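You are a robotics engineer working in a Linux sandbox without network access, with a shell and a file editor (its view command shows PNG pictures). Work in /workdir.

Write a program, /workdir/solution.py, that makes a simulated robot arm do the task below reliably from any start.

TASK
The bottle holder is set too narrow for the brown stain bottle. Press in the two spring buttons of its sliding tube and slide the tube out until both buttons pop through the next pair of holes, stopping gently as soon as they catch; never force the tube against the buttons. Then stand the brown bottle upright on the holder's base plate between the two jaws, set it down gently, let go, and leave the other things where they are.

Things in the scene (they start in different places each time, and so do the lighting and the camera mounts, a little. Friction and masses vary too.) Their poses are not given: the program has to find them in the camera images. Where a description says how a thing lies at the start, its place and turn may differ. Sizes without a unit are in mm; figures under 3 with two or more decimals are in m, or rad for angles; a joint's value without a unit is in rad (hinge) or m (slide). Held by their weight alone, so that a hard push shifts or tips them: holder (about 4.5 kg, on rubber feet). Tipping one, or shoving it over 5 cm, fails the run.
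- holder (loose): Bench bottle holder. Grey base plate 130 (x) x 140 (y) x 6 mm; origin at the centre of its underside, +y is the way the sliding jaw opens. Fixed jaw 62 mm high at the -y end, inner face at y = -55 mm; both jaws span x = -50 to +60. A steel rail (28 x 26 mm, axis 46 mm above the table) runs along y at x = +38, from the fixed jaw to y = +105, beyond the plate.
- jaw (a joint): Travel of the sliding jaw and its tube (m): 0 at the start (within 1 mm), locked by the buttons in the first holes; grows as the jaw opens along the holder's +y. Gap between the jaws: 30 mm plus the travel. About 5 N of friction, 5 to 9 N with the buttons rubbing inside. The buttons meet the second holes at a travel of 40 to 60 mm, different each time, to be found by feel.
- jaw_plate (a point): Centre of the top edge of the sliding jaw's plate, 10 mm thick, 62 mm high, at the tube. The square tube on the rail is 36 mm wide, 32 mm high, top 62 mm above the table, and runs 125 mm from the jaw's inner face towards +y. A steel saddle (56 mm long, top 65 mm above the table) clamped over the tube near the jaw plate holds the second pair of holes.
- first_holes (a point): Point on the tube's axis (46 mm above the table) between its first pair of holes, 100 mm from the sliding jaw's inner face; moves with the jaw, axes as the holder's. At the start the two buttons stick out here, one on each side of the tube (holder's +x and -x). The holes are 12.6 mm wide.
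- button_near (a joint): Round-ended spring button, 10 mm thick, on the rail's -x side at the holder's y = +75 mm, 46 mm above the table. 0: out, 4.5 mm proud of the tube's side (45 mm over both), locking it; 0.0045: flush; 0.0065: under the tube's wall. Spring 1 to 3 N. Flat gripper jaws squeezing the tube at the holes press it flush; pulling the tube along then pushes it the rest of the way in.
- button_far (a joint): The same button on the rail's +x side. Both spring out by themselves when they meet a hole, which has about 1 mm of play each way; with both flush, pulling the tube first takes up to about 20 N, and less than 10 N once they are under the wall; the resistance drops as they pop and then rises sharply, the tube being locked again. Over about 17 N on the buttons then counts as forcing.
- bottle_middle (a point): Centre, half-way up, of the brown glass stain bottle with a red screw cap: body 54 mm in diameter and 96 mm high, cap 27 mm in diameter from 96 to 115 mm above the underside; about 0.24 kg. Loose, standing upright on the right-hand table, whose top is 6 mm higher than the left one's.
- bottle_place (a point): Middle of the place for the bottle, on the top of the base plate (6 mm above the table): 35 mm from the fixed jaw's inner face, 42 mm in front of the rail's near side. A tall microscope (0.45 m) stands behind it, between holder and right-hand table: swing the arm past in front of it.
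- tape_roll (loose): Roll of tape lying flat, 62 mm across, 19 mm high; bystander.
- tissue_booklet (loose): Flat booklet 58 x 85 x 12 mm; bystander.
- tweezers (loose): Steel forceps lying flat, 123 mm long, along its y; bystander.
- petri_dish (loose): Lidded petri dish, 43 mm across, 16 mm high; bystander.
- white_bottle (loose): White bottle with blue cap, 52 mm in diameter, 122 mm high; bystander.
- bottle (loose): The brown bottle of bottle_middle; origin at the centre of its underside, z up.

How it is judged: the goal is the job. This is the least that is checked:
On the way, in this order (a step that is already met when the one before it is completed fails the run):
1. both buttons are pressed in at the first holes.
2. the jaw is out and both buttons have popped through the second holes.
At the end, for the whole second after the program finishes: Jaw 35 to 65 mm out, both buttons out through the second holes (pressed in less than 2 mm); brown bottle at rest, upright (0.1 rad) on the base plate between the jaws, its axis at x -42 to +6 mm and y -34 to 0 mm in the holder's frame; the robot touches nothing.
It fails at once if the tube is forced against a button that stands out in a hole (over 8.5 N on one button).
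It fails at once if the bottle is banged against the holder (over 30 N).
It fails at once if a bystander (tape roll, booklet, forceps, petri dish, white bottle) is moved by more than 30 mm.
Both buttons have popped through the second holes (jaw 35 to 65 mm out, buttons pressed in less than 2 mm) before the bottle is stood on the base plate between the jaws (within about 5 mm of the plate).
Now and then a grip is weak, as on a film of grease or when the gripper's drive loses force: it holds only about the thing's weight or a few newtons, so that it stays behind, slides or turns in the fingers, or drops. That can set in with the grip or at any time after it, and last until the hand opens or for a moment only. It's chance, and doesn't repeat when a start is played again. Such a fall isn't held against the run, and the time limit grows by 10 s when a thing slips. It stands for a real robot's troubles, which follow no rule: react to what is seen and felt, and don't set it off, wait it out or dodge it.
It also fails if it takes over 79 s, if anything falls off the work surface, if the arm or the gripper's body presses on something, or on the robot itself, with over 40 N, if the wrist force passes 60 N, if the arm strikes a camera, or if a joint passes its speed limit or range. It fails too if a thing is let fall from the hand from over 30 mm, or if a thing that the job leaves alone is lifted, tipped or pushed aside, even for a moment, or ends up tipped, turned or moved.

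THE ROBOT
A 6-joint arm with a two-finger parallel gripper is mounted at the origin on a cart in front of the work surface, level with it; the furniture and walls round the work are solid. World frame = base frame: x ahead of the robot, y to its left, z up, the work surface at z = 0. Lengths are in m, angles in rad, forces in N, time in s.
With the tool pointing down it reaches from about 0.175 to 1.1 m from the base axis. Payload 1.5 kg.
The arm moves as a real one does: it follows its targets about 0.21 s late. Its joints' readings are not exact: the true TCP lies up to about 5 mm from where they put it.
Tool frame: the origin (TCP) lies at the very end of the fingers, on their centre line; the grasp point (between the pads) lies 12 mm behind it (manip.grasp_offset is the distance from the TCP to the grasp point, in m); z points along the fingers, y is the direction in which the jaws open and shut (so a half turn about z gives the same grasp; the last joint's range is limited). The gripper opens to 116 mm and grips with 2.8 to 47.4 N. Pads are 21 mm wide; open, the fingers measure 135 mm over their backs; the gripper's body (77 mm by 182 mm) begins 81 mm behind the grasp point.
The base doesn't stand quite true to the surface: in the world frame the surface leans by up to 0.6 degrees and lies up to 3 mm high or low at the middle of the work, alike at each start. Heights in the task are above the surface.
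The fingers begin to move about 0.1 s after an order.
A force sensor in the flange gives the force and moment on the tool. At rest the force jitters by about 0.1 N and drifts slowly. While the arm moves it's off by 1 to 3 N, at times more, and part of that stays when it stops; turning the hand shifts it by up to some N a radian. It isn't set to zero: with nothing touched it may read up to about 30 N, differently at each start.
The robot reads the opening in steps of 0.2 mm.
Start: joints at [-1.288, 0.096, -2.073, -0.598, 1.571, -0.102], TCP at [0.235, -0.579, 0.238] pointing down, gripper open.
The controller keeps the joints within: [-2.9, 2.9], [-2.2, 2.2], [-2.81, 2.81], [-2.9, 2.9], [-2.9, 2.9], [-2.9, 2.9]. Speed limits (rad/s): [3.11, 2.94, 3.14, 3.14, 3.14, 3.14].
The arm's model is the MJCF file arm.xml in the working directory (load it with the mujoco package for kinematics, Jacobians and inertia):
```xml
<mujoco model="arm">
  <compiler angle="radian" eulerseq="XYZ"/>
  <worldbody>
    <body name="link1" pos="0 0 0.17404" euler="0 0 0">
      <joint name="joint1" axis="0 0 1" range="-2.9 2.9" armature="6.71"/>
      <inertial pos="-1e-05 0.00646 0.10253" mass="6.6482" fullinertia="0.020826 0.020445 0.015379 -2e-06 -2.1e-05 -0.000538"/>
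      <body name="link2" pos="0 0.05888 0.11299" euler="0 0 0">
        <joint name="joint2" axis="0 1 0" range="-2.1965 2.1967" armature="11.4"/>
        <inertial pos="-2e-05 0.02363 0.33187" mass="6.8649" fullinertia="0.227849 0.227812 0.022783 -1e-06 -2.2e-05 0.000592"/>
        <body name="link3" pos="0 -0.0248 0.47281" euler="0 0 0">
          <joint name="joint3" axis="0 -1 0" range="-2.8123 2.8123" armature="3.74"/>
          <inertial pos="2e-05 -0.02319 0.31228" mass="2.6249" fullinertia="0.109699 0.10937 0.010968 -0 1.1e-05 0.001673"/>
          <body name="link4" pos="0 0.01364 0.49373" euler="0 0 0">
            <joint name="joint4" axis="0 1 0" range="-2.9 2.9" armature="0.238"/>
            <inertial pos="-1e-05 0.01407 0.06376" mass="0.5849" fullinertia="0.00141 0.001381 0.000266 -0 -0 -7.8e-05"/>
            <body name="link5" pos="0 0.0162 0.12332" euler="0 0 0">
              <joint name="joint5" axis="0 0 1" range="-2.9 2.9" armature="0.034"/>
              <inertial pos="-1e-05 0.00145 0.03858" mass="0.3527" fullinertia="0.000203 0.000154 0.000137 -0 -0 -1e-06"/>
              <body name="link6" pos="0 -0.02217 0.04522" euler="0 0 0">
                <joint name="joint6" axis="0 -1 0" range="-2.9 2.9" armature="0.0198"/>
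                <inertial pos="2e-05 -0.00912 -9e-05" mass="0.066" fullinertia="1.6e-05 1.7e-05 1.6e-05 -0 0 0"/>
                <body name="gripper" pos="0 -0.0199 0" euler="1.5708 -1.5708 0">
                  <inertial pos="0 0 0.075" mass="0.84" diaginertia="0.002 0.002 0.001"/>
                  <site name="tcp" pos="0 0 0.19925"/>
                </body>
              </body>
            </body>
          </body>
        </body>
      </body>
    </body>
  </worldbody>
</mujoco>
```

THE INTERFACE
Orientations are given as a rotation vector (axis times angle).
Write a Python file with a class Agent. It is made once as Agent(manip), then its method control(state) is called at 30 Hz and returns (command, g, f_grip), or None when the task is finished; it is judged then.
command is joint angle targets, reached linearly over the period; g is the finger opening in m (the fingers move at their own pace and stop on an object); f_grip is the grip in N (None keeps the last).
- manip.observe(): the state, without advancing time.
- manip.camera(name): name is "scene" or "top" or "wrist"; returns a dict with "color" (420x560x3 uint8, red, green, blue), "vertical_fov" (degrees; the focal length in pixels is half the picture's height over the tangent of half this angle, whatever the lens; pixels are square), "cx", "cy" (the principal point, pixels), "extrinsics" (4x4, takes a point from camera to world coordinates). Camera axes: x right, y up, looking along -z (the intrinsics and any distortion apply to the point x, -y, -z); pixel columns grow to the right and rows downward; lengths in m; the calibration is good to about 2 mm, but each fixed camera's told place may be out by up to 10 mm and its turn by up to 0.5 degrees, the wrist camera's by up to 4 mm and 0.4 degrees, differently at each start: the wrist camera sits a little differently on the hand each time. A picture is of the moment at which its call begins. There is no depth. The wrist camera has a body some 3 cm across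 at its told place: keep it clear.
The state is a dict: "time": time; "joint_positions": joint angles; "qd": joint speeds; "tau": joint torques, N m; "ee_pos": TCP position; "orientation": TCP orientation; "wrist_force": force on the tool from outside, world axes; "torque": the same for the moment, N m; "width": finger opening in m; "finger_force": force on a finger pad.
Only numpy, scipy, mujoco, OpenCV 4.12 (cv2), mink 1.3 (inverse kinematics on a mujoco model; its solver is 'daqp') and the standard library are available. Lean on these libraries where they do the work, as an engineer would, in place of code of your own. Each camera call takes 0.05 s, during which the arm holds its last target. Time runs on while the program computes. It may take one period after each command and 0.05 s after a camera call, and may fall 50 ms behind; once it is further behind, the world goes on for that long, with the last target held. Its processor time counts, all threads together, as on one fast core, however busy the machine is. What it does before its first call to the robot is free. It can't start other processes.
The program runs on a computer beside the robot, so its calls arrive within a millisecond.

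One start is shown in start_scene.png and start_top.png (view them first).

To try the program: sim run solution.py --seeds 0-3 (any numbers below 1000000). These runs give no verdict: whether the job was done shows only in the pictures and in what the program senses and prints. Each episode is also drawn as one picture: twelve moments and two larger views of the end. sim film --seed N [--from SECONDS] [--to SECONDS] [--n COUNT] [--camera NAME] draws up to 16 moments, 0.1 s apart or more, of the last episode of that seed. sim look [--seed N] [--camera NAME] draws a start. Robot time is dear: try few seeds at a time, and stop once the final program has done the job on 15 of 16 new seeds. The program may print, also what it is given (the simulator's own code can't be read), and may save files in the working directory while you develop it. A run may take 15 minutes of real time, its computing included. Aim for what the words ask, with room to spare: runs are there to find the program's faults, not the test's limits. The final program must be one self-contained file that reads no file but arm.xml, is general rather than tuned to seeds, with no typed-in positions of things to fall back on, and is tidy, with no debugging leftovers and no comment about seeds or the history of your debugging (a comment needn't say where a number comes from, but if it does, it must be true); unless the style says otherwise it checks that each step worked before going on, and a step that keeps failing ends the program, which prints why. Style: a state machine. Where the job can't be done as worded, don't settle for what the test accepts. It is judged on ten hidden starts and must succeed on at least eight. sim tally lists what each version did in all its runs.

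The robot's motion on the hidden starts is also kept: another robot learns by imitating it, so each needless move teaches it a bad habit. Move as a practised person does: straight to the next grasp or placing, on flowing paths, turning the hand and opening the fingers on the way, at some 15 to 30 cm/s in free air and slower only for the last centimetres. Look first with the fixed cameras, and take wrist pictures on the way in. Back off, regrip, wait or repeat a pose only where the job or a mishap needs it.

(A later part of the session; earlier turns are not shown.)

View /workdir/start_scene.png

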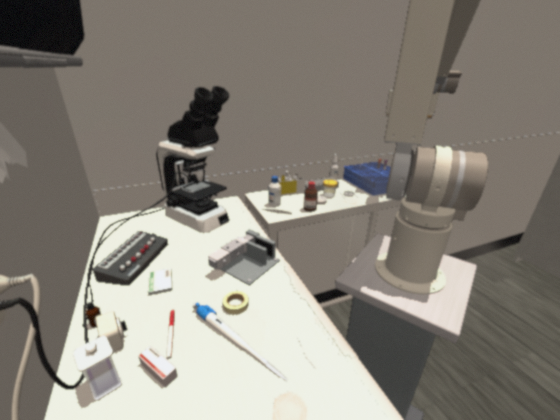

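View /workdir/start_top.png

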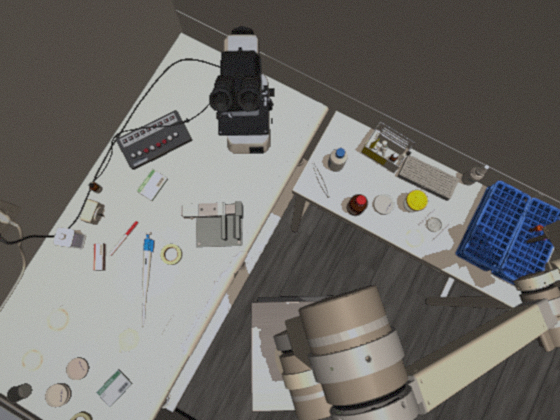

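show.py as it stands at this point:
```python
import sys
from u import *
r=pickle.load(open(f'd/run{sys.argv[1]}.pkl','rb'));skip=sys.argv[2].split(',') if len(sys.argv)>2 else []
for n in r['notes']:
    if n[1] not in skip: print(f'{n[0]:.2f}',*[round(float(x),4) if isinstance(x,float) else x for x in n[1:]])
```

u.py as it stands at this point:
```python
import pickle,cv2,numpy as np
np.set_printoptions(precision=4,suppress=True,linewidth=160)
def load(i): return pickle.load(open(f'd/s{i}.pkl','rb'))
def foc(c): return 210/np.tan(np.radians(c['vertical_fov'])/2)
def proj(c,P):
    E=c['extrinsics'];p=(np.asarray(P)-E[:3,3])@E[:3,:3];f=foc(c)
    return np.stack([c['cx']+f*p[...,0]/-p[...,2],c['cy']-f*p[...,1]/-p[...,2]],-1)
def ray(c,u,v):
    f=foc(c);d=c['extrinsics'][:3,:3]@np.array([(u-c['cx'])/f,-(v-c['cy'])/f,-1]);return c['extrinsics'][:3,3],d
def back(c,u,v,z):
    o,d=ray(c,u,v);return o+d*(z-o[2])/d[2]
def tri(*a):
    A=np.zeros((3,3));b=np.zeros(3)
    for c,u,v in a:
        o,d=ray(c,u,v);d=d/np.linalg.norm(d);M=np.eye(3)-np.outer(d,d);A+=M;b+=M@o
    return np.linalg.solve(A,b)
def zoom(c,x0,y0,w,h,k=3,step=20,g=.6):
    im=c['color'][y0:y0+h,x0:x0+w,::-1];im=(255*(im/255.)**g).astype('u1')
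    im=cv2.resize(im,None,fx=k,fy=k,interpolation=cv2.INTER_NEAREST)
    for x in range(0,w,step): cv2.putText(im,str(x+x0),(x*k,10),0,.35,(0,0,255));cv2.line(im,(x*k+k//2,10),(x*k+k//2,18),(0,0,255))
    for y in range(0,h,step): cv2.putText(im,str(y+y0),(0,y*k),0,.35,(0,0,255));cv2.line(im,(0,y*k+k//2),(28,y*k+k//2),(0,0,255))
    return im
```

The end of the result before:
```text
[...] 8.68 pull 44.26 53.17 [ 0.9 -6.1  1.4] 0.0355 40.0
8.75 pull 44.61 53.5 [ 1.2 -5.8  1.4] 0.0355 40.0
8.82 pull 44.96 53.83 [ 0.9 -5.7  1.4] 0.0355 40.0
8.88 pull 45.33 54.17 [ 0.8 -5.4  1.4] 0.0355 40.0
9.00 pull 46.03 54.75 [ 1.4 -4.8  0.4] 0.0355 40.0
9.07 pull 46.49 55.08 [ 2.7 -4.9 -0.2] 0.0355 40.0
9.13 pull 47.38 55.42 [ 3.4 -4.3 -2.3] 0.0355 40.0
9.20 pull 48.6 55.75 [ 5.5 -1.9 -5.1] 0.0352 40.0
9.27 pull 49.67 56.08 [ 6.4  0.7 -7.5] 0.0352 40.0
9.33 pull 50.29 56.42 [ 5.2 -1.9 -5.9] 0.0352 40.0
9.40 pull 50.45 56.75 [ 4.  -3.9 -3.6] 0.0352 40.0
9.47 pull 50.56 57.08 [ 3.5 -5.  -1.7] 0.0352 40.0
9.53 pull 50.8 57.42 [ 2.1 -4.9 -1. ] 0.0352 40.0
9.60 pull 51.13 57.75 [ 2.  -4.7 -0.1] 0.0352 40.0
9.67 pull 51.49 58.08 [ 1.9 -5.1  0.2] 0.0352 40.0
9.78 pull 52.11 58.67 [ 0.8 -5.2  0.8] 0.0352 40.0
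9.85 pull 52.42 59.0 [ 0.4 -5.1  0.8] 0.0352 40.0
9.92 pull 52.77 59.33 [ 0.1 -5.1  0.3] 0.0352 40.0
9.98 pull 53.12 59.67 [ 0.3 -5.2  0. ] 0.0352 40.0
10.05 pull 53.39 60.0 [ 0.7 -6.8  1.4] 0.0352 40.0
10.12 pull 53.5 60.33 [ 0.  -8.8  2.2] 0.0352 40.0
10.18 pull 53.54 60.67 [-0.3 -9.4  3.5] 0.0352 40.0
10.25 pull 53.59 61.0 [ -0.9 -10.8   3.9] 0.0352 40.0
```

View /workdir/pics/film_24_1.png

```bash
cd /workdir; python show.py 0 | grep pull | awk 'NR%2'; python show.py 1 | grep down | awk 'NR%2'; python - <<'E'
from u import *
r=pickle.load(open('d/run1.pkl','rb'))
for st,p,o,g,c in r['log']:
    if 5.1<st['time']<6.9: print(f"{st['time']:.2f}",st['ee_pos'],(st['ee_pos']-p[:3])*1e3,st['wrist_force'].round(1),round(st['width'],4),st['joint_positions'],st['tau'].round(1))
E
```

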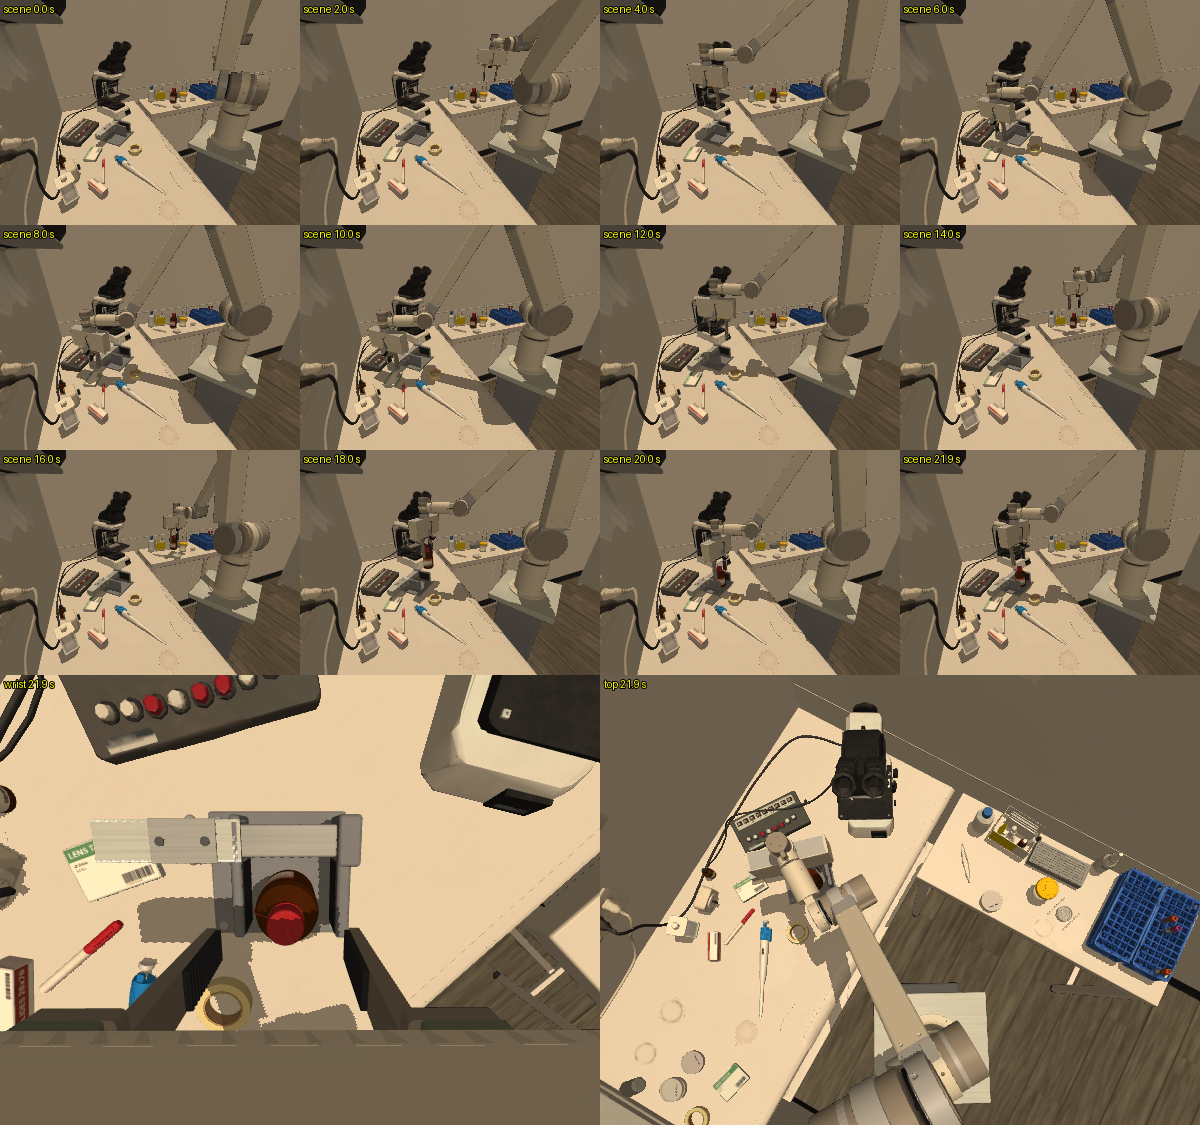

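```text
5.51 pull 0.0 0.0 [ 0.4 -1.5  3.3] 0.0355 40.0
5.62 pull 0.02 1.75 [-0.5 -2.4  5.8] 0.0355 40.0
5.69 pull 0.02 2.75 [-0.4 -2.8  6.6] 0.0355 40.0
5.76 pull 0.04 3.75 [ 2.1 -4.4  8. ] 0.0355 40.0
5.83 pull 0.05 4.75 [ 3.8 -5.6 10.9] 0.0355 40.0
5.89 pull 0.1 5.75 [ 6.  -6.6 13.7] 0.0355 40.0
5.96 pull 0.47 6.75 [ 5.5 -9.1 11.8] 0.0355 40.0
6.03 pull 1.12 7.75 [ 5.  -8.9 11.3] 0.0355 40.0
6.09 pull 1.98 8.75 [ 5.  -8.7  8.3] 0.0355 40.0
6.16 pull 2.76 9.75 [ 5.  -9.9  9.8] 0.0355 40.0
6.28 pull 3.95 11.5 [  4.7 -12.6  10.6] 0.0355 40.0
6.34 pull 4.75 12.5 [  5.2 -10.1   8.7] 0.0355 40.0
6.41 pull 5.79 14.83 [ 5.3 -8.4  6.1] 0.0355 40.0
6.47 pull 7.05 17.17 [ 5.  -7.1  4.8] 0.0355 40.0
6.54 pull 8.61 19.5 [ 5.2 -8.   4. ] 0.0355 40.0
6.61 pull 10.5 21.83 [ 4.9 -7.7  3.8] 0.0355 40.0
6.67 pull 12.61 24.17 [ 4.5 -7.3  4.4] 0.0355 40.0
6.79 pull 16.54 28.25 [ 3.6 -7.8  4.1] 0.0355 40.0
6.86 pull 18.6 30.58 [ 3.9 -7.2  4.6] 0.0355 40.0
6.92 pull 20.79 32.92 [ 3.3 -7.2  5.2] 0.0355 40.0
6.99 pull 23.21 35.25 [ 3.4 -7.7  4.5] 0.0355 40.0
7.11 pull 27.42 39.33 [ 2.3 -6.9  5. ] 0.0355 40.0
7.17 pull 29.53 39.67 [ 2.7 -7.   5. ] 0.0355 40.0
7.29 pull 32.93 40.25 [ 2.4 -6.3  2.6] 0.0355 40.0
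7.36 pull 34.17 40.58 [ 2.9 -5.9  2.5] 0.0355 40.0
7.42 pull 34.97 40.92 [ 3.2 -5.2  1.3] 0.0355 40.0
7.49 pull 35.55 41.25 [ 3.8 -4.5  1.1] 0.0355 40.0
7.56 pull 36.02 41.58 [ 4.  -3.6  0.5] 0.0355 40.0
7.62 pull 36.47 41.92 [ 3.9 -3.  -0.6] 0.0355 40.0
7.74 pull 37.48 42.5 [ 4.  -1.6 -2.4] 0.0355 40.0
7.81 pull 38.46 42.83 [ 3.9 -0.7 -6.1] 0.0355 40.0
7.88 pull 39.51 43.17 [ 3.  -0.5 -8.2] 0.0355 40.0
7.94 pull 39.98 43.5 [ 1.9 -4.7 -5.5] 0.0355 40.0
8.01 pull 40.46 43.83 [ 0.4 -5.  -5.9] 0.0355 40.0
8.07 pull 40.94 44.17 [ 0.3 -4.  -6.4] 0.0355 40.0
8.14 pull 41.38 44.5 [-0.4 -4.5 -5.5] 0.0355 40.0
8.21 pull 41.83 44.83 [-0.5 -4.7 -4.7] 0.0355 40.0
8.28 pull 42.27 45.17 [-0.7 -4.8 -4.6] 0.0355 40.0
8.34 pull 42.68 45.5 [-1.3 -5.5 -3.1] 0.0355 40.0
8.46 pull 43.0 46.08 [ -1.8 -10.    0.9] 0.0355 40.0
17.73 STATE set_down
17.77 down 96.8 [ -17.6 -121.6] [-0.9  1.6  1.2] 20.0
17.83 down 97.1 [ -15.6 -102.2] [-0.1  1.6  0.8] 20.0
17.90 down 97.4 [-13.4 -83. ] [1.  0.8 0.6] 20.0
17.97 down 97.6 [-11.1 -64.4] [ 1.1  0.9 -0.4] 20.0
18.03 down 97.4 [ -9.1 -47. ] [ 0.7  2.1 -0.2] 20.0
18.10 down 96.0 [ -7.7 -32.1] [ 1.5 -0.1  0.5] 20.0
18.17 down 92.8 [ -7.2 -20.6] [-1.5  0.8 -0.1] 20.0
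18.23 down 88.9 [ -5.4 -12. ] [-0.3  1.   0.9] 20.0
18.30 down 83.5 [-3.6 -6.5] [0.2 0.8 0.4] 8.0
18.42 down 70.9 [-1.6 -2.6] [-1.1 -0.3 -0.8] 8.0
18.48 down 64.6 [ 0.3 -1.2] [-1.2 -0.3  0.6] 8.0
18.55 down 57.8 [2.7 0.3] [-0.9 -0.5  0.8] 8.0
18.62 down 49.9 [4.1 1.2] [-0.  -0.2 -0. ] 8.0
18.68 down 41.0 [4.2 1.2] [-0.3 -1.  -0.3] 8.0
18.75 down 32.4 [3.8 1. ] [-0.  -0.3  0.5] 8.0
18.82 down 24.6 [3.2 0.8] [-0.6 -0.6 -0.4] 8.0
18.88 down 18.0 [2.3 0.5] [-0.3 -0.7  0.2] 8.0
18.95 down 13.0 [1.4 0.2] [ 0.4 -0.8 -1.3] 8.0
19.02 down 9.7 [0.8 0.1] [-0.6 -0.  -0.6] 8.0
19.08 down 7.7 [0.6 0.1] [-0.  -0.5 -0.4] 8.0
19.15 down 6.4 [0.6 0.2] [-0.5 -0.2 -0.3] 8.0
19.22 down 5.3 [0.6 0.3] [ 0.2 -0.   0.4] 8.0
19.28 down 4.2 [0.6 0.3] [ 1.2 -0.1 -0.3] 8.0
5.12 [0.5081 0.4309 0.0623] [-1.5932  1.6673 18.7596] [ 0.2 -4.9 -1.5] 0.066 [ 0.6074  0.4673 -2.0677 -0.9648  1.5708  1.9442] [-10.4 -17.8   5.4  -4.2   0.   -0.5]
5.15 [0.5082 0.4307 0.0589] [-1.44    1.3793 16.5376] [ 0.  -5.2 -1.3] 0.066 [ 0.6069  0.474  -2.0678 -0.9712  1.5708  1.944 ] [-10.  -18.7   5.2  -4.2   0.   -0.5]
5.18 [0.5084 0.4304 0.0558] [-1.2684  1.1016 14.2057] [-0.1 -5.  -1.2] 0.066 [ 0.6064  0.4802 -2.0679 -0.9772  1.5708  1.9439] [ -9.7 -19.9   5.1  -4.2   0.   -0.5]
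5.22 [0.5086 0.4302 0.0529] [-1.1003  0.8442 11.8441] [ 0.4 -4.1 -2.2] 0.066 [ 0.606   0.4859 -2.0678 -0.9826  1.5708  1.9438] [ -9.6 -21.1   5.1  -4.2  -0.   -0.5]
5.25 [0.5087 0.43   0.0503] [-0.9632  0.6051  9.5436] [-0.2 -4.3 -3.1] 0.066 [ 0.6055  0.4911 -2.0679 -0.9874  1.5708  1.9437] [ -9.5 -22.2   5.1  -4.2  -0.   -0.5]
5.28 [0.5088 0.4297 0.048 ] [-0.8576  0.3918  7.4065] [-0.2 -5.4 -2.8] 0.066 [ 0.6052  0.4956 -2.0678 -0.9916  1.5708  1.9436] [ -9.5 -23.1   5.2  -4.2  -0.   -0.5]
5.32 [0.5089 0.4296 0.0461] [-0.7705  0.2102  5.5304] [-0.2 -4.7 -1.3] 0.066 [ 0.6049  0.4994 -2.0678 -0.9952  1.5708  1.9436] [ -9.5 -23.7   5.2  -4.2   0.   -0.5]
5.35 [0.509  0.4294 0.0445] [-0.6942  0.0665  3.9799] [-0.1 -6.2 -1.9] 0.066 [ 0.6047  0.5025 -2.0678 -0.9982  1.5708  1.9435] [ -9.5 -23.8   5.3  -4.2  -0.   -0.5]
5.38 [0.5091 0.4293 0.0433] [-0.6207 -0.0373  2.7757] [-0.2 -5.4 -2.3] 0.066 [ 0.6045  0.5049 -2.0678 -1.0006  1.5708  1.9435] [ -9.5 -23.5   5.4  -4.2   0.   -0.5]
5.42 [0.5092 0.4292 0.0424] [-0.5425 -0.1038  1.9008] [ 0.2 -5.6 -2.1] 0.066 [ 0.6043  0.5067 -2.0678 -1.0024  1.5708  1.9434] [ -9.6 -22.7   5.4  -4.2   0.   -0.5]
5.45 [0.5092 0.4292 0.0418] [-0.4589 -0.1349  1.3081] [-0.3 -5.7 -1.8] 0.066 [ 0.6042  0.508  -2.0678 -1.0039  1.5708  1.9434] [ -9.7 -21.7   5.5  -4.1   0.   -0.5]
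5.48 [0.5093 0.4292 0.0415] [-0.3742 -0.1416  0.9383] [-0.2 -5.1 -1.9] 0.0644 [ 0.6041  0.5088 -2.0678 -1.005   1.5708  1.9434] [ -9.7 -20.6   5.6  -4.2   0.   -0.5]
5.52 [0.5094 0.4292 0.0413] [-0.2927 -0.1315  0.7292] [-0.  -5.3 -1.5] 0.0615 [ 0.6041  0.5093 -2.0678 -1.0058  1.5708  1.9434] [ -9.7 -19.6   5.7  -4.1   0.   -0.5]
5.55 [0.5095 0.4292 0.0412] [-0.2174 -0.1092  0.6292] [ 0.1 -5.1 -1.7] 0.058 [ 0.604   0.5096 -2.0678 -1.0064  1.5708  1.9433] [ -9.8 -18.7   5.8  -4.2   0.   -0.5]
5.58 [0.5096 0.4293 0.0411] [-0.1539 -0.0869  0.5835] [-0.2 -5.1 -1.5] 0.054 [ 0.604   0.5098 -2.0678 -1.0068  1.5708  1.9433] [ -9.8 -18.    5.8  -4.2  -0.   -0.5]
5.62 [0.5096 0.4293 0.0411] [-0.1093 -0.0684  0.5604] [-0.4 -5.  -1.7] 0.0497 [ 0.604   0.5099 -2.0678 -1.0072  1.5708  1.9433] [ -9.9 -17.5   5.9  -4.1   0.   -0.5]
5.65 [0.5096 0.4293 0.0411] [-0.0797 -0.0532  0.543 ] [-0.5 -5.1 -1.9] 0.0455 [ 0.604   0.51   -2.0678 -1.0074  1.5708  1.9433] [ -9.9 -17.2   6.   -4.2  -0.   -0.5]
5.68 [0.5097 0.4293 0.0411] [-0.0395 -0.0388  0.5344] [-0.5 -5.2 -1.4] 0.041 [ 0.604   0.5101 -2.0678 -1.0076  1.5708  1.9433] [ -9.8 -17.    6.1  -4.1   0.   -0.5]
5.72 [0.5097 0.4293 0.041 ] [-0.0093 -0.0301  0.5177] [-0.4 -5.2 -1.1] 0.0368 [ 0.604   0.5102 -2.0678 -1.0078  1.5708  1.9433] [ -9.8 -16.9   6.2  -4.1   0.   -0.5]
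5.75 [0.5097 0.4293 0.041 ] [ 0.0139 -0.0196  0.4987] [-0.7 -5.3  0.1] 0.0355 [ 0.6039  0.5103 -2.0678 -1.008   1.5708  1.9433] [ -9.6 -16.7   6.3  -4.    0.   -0.5]
5.78 [0.5097 0.4293 0.041 ] [ 0.2892 -1.2161 -0.0355] [-1.1 -5.9  1.1] 0.0355 [ 0.6039  0.5103 -2.0678 -1.008   1.5708  1.9433] [ -9.8 -16.3   6.4  -4.   -0.   -0.5]
5.87 [0.5097 0.4293 0.041 ] [ 0.4118 -1.6974 -0.0838] [-1.2 -5.9  2.4] 0.0355 [ 0.6039  0.5104 -2.0678 -1.0081  1.5708  1.9433] [ -9.8 -15.3   6.6  -4.    0.   -0.5]
5.90 [0.5097 0.4293 0.041 ] [ 0.5321 -2.1813 -0.1224] [-1.5 -5.9  2.9] 0.0355 [ 0.6039  0.5104 -2.0678 -1.0081  1.5708  1.9433] [ -9.2 -15.1   6.8  -3.9   0.   -0.5]
5.93 [0.5097 0.4293 0.041 ] [ 0.6523 -2.6667 -0.1615] [-1.6 -6.1  3.1] 0.0355 [ 0.6039  0.5104 -2.0678 -1.0081  1.5708  1.9433] [ -7.5 -14.9   7.5  -3.8   0.   -0.4]
5.97 [0.5097 0.4293 0.041 ] [ 0.7758 -3.1523 -0.2036] [-1.9 -5.9  3.5] 0.0355 [ 0.6039  0.5104 -2.0678 -1.0081  1.5708  1.9433] [ -5.6 -14.5   8.3  -3.7   0.   -0.3]
6.00 [0.5097 0.4293 0.0409] [ 0.9008 -3.633  -0.254 ] [-2.2 -6.3  4.1] 0.0355 [ 0.6039  0.5104 -2.0678 -1.0081  1.5708  1.9433] [ -3.6 -14.    9.3  -3.5  -0.   -0.1]
6.03 [0.5097 0.4293 0.0409] [ 1.0292 -4.1142 -0.3195] [-2.  -6.4  5.2] 0.0355 [ 0.6039  0.5105 -2.0677 -1.0081  1.5708  1.9433] [ -1.6 -13.7  10.1  -3.3  -0.    0.1]
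6.07 [0.5097 0.4294 0.0409] [ 1.1556 -4.5966 -0.3967] [-1.9 -6.2  6. ] 0.0355 [ 0.6039  0.5105 -2.0677 -1.0082  1.5708  1.9433] [  0.1 -13.3  10.9  -3.2  -0.    0.3]
6.10 [0.5097 0.4294 0.0409] [ 1.2841 -5.0773 -0.4794] [-2.2 -6.2  7.1] 0.0355 [ 0.6039  0.5106 -2.0677 -1.0082  1.5708  1.9433] [  1.9 -12.7  11.7  -3.   -0.    0.5]
6.13 [0.5098 0.4294 0.0409] [ 1.4117 -5.5613 -0.5634] [-2.  -6.1  7.5] 0.0355 [ 0.6039  0.5106 -2.0677 -1.0082  1.5708  1.9437] [  3.7 -12.2  12.4  -2.9   0.    0.5]
6.17 [0.5098 0.4294 0.0409] [ 1.545  -6.0435 -0.6534] [-2.3 -6.6  8.3] 0.0355 [ 0.6039  0.5107 -2.0677 -1.0082  1.5708  1.9442] [  5.4 -11.7  13.2  -2.7   0.    0.6]
6.20 [0.5098 0.4294 0.0408] [ 1.6785 -6.5266 -0.7501] [-2.5 -6.2  9.2] 0.0355 [ 0.6039  0.5107 -2.0677 -1.0083  1.5708  1.9447] [  7.1 -11.3  14.   -2.6  -0.    0.6]
6.23 [0.5098 0.4294 0.0408] [ 1.8105 -7.0094 -0.8518] [-2.3 -6.3  9.7] 0.0355 [ 0.6039  0.5107 -2.0677 -1.0083  1.5708  1.9452] [  8.9 -10.8  14.8  -2.4  -0.    0.7]
6.27 [0.5098 0.4294 0.0408] [ 1.9444 -7.4933 -0.9601] [-2.7 -6.4 10.5] 0.0355 [ 0.6039  0.5108 -2.0676 -1.0083  1.5708  1.9457] [ 10.6 -10.4  15.6  -2.3   0.    0.7]
6.30 [0.5098 0.4294 0.0408] [ 2.0861 -7.9699 -1.0651] [-2.6 -7.2 10.8] 0.0355 [ 0.604   0.5108 -2.0676 -1.0083  1.5707  1.9462] [ 11.3 -10.   15.9  -2.1  -0.    0.8]
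6.33 [0.5098 0.4294 0.0408] [ 2.2527 -8.4152 -1.1691] [ -3.6 -10.5  10.7] 0.0355 [ 0.6042  0.5109 -2.0675 -1.0082  1.5702  1.9468] [ 11.6 -10.2  16.2  -2.    0.2   0.8]
6.37 [0.5098 0.4295 0.0408] [ 2.406  -8.843  -1.2881] [ -3.7 -12.3  11. ] 0.0355 [ 0.6045  0.511  -2.0673 -1.0081  1.5695  1.9474] [ 12.1 -10.5  17.1  -1.8   0.4   0.8]
6.40 [0.5098 0.4295 0.0408] [ 2.5457 -9.2455 -1.4149] [ -3.7 -13.2  12.1] 0.0355 [ 0.6048  0.5111 -2.0672 -1.0081  1.5689  1.9481] [ 12.7 -10.5  17.5  -1.7   0.6   0.8]
6.43 [0.5098 0.4296 0.0407] [ 2.6719 -9.608  -1.5333] [ -3.1 -14.   11.8] 0.0355 [ 0.6052  0.5112 -2.067  -1.0081  1.5682  1.9487] [ 13.2 -10.7  17.9  -1.5   0.8   0.9]
6.47 [0.5098 0.4298 0.0407] [ 2.784 -9.925 -1.64 ] [ -2.8 -15.1  10.9] 0.0355 [ 0.6056  0.5114 -2.0668 -1.0081  1.5677  1.9494] [ 13.8 -11.   18.3  -1.3   0.9   0.9]
6.50 [0.5097 0.4301 0.0407] [  2.8507 -10.1488  -1.7299] [ -1.6 -15.7  10.2] 0.0355 [ 0.6061  0.5115 -2.0666 -1.0081  1.5675  1.95  ] [ 14.1 -11.4  18.6  -1.2   1.    0.9]
6.53 [0.5096 0.4304 0.0407] [  2.9034 -10.3018  -1.7968] [ -1.3 -15.1   9.3] 0.0355 [ 0.6066  0.5117 -2.0663 -1.008   1.5675  1.9506] [ 14.2 -11.8  18.7  -1.    1.    0.9]
6.57 [0.5095 0.4308 0.0408] [  2.9408 -10.4018  -1.8448] [ -0.9 -14.5   8.3] 0.0355 [ 0.6071  0.5119 -2.0659 -1.008   1.5674  1.9513] [ 14.2 -12.4  18.8  -0.8   1.    0.9]
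6.60 [0.5094 0.4312 0.0408] [  2.9679 -10.4828  -1.8848] [ -0.4 -14.8   7.3] 0.0355 [ 0.6077  0.5121 -2.0656 -1.008   1.5674  1.952 ] [ 14.2 -12.9  19.   -0.7   1.    0.9]
6.63 [0.5093 0.4316 0.0408] [  2.9833 -10.548   -1.9241] [  0.2 -14.9   7. ] 0.0355 [ 0.6084  0.5123 -2.0652 -1.008   1.5673  1.9527] [ 14.2 -13.3  19.1  -0.5   1.    0.9]
6.67 [0.5092 0.432  0.0408] [  2.986  -10.6548  -1.982 ] [  0.7 -14.7   7.4] 0.0355 [ 0.609   0.5125 -2.0647 -1.0076  1.5671  1.9533] [ 14.4 -13.5  19.   -0.7   1.1   0.9]
6.70 [0.5091 0.4323 0.0408] [  3.2002 -11.493   -2.1114] [  0.2 -15.6   6.4] 0.0355 [ 0.6097  0.5126 -2.0642 -1.007   1.5668  1.954 ] [ 14.6 -13.7  18.7  -0.7   1.2   0.9]
6.78 [0.5089 0.4332 0.0409] [  3.1173 -11.1618  -2.1455] [  1.2 -16.4   5.6] 0.0355 [ 0.6111  0.5131 -2.0629 -1.0056  1.566   1.9557] [ 15.2 -14.2  18.9  -0.9   1.5   0.9]
6.82 [0.5088 0.4334 0.0409] [  3.1686 -11.3904  -2.1965] [  1.9 -16.5   5.2] 0.0355 [ 0.6116  0.5133 -2.0625 -1.0052  1.5656  1.9563] [ 15.7 -14.2  19.1  -0.9   1.6   1. ]
6.85 [0.5088 0.4337 0.0409] [  3.3723 -12.2625  -2.242 ] [  1.9 -16.6   5.1] 0.0355 [ 0.6121  0.5134 -2.0621 -1.0048  1.5654  1.9569] [ 16.6 -14.   19.4  -0.9   1.7   1. ]
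6.88 [0.5087 0.434  0.0409] [  3.5533 -13.0704  -2.2763] [  2.5 -16.6   4.8] 0.0355 [ 0.6126  0.5136 -2.0617 -1.0044  1.5653  1.9575] [ 16.8 -14.   19.5  -0.9   1.7   1. ]
```

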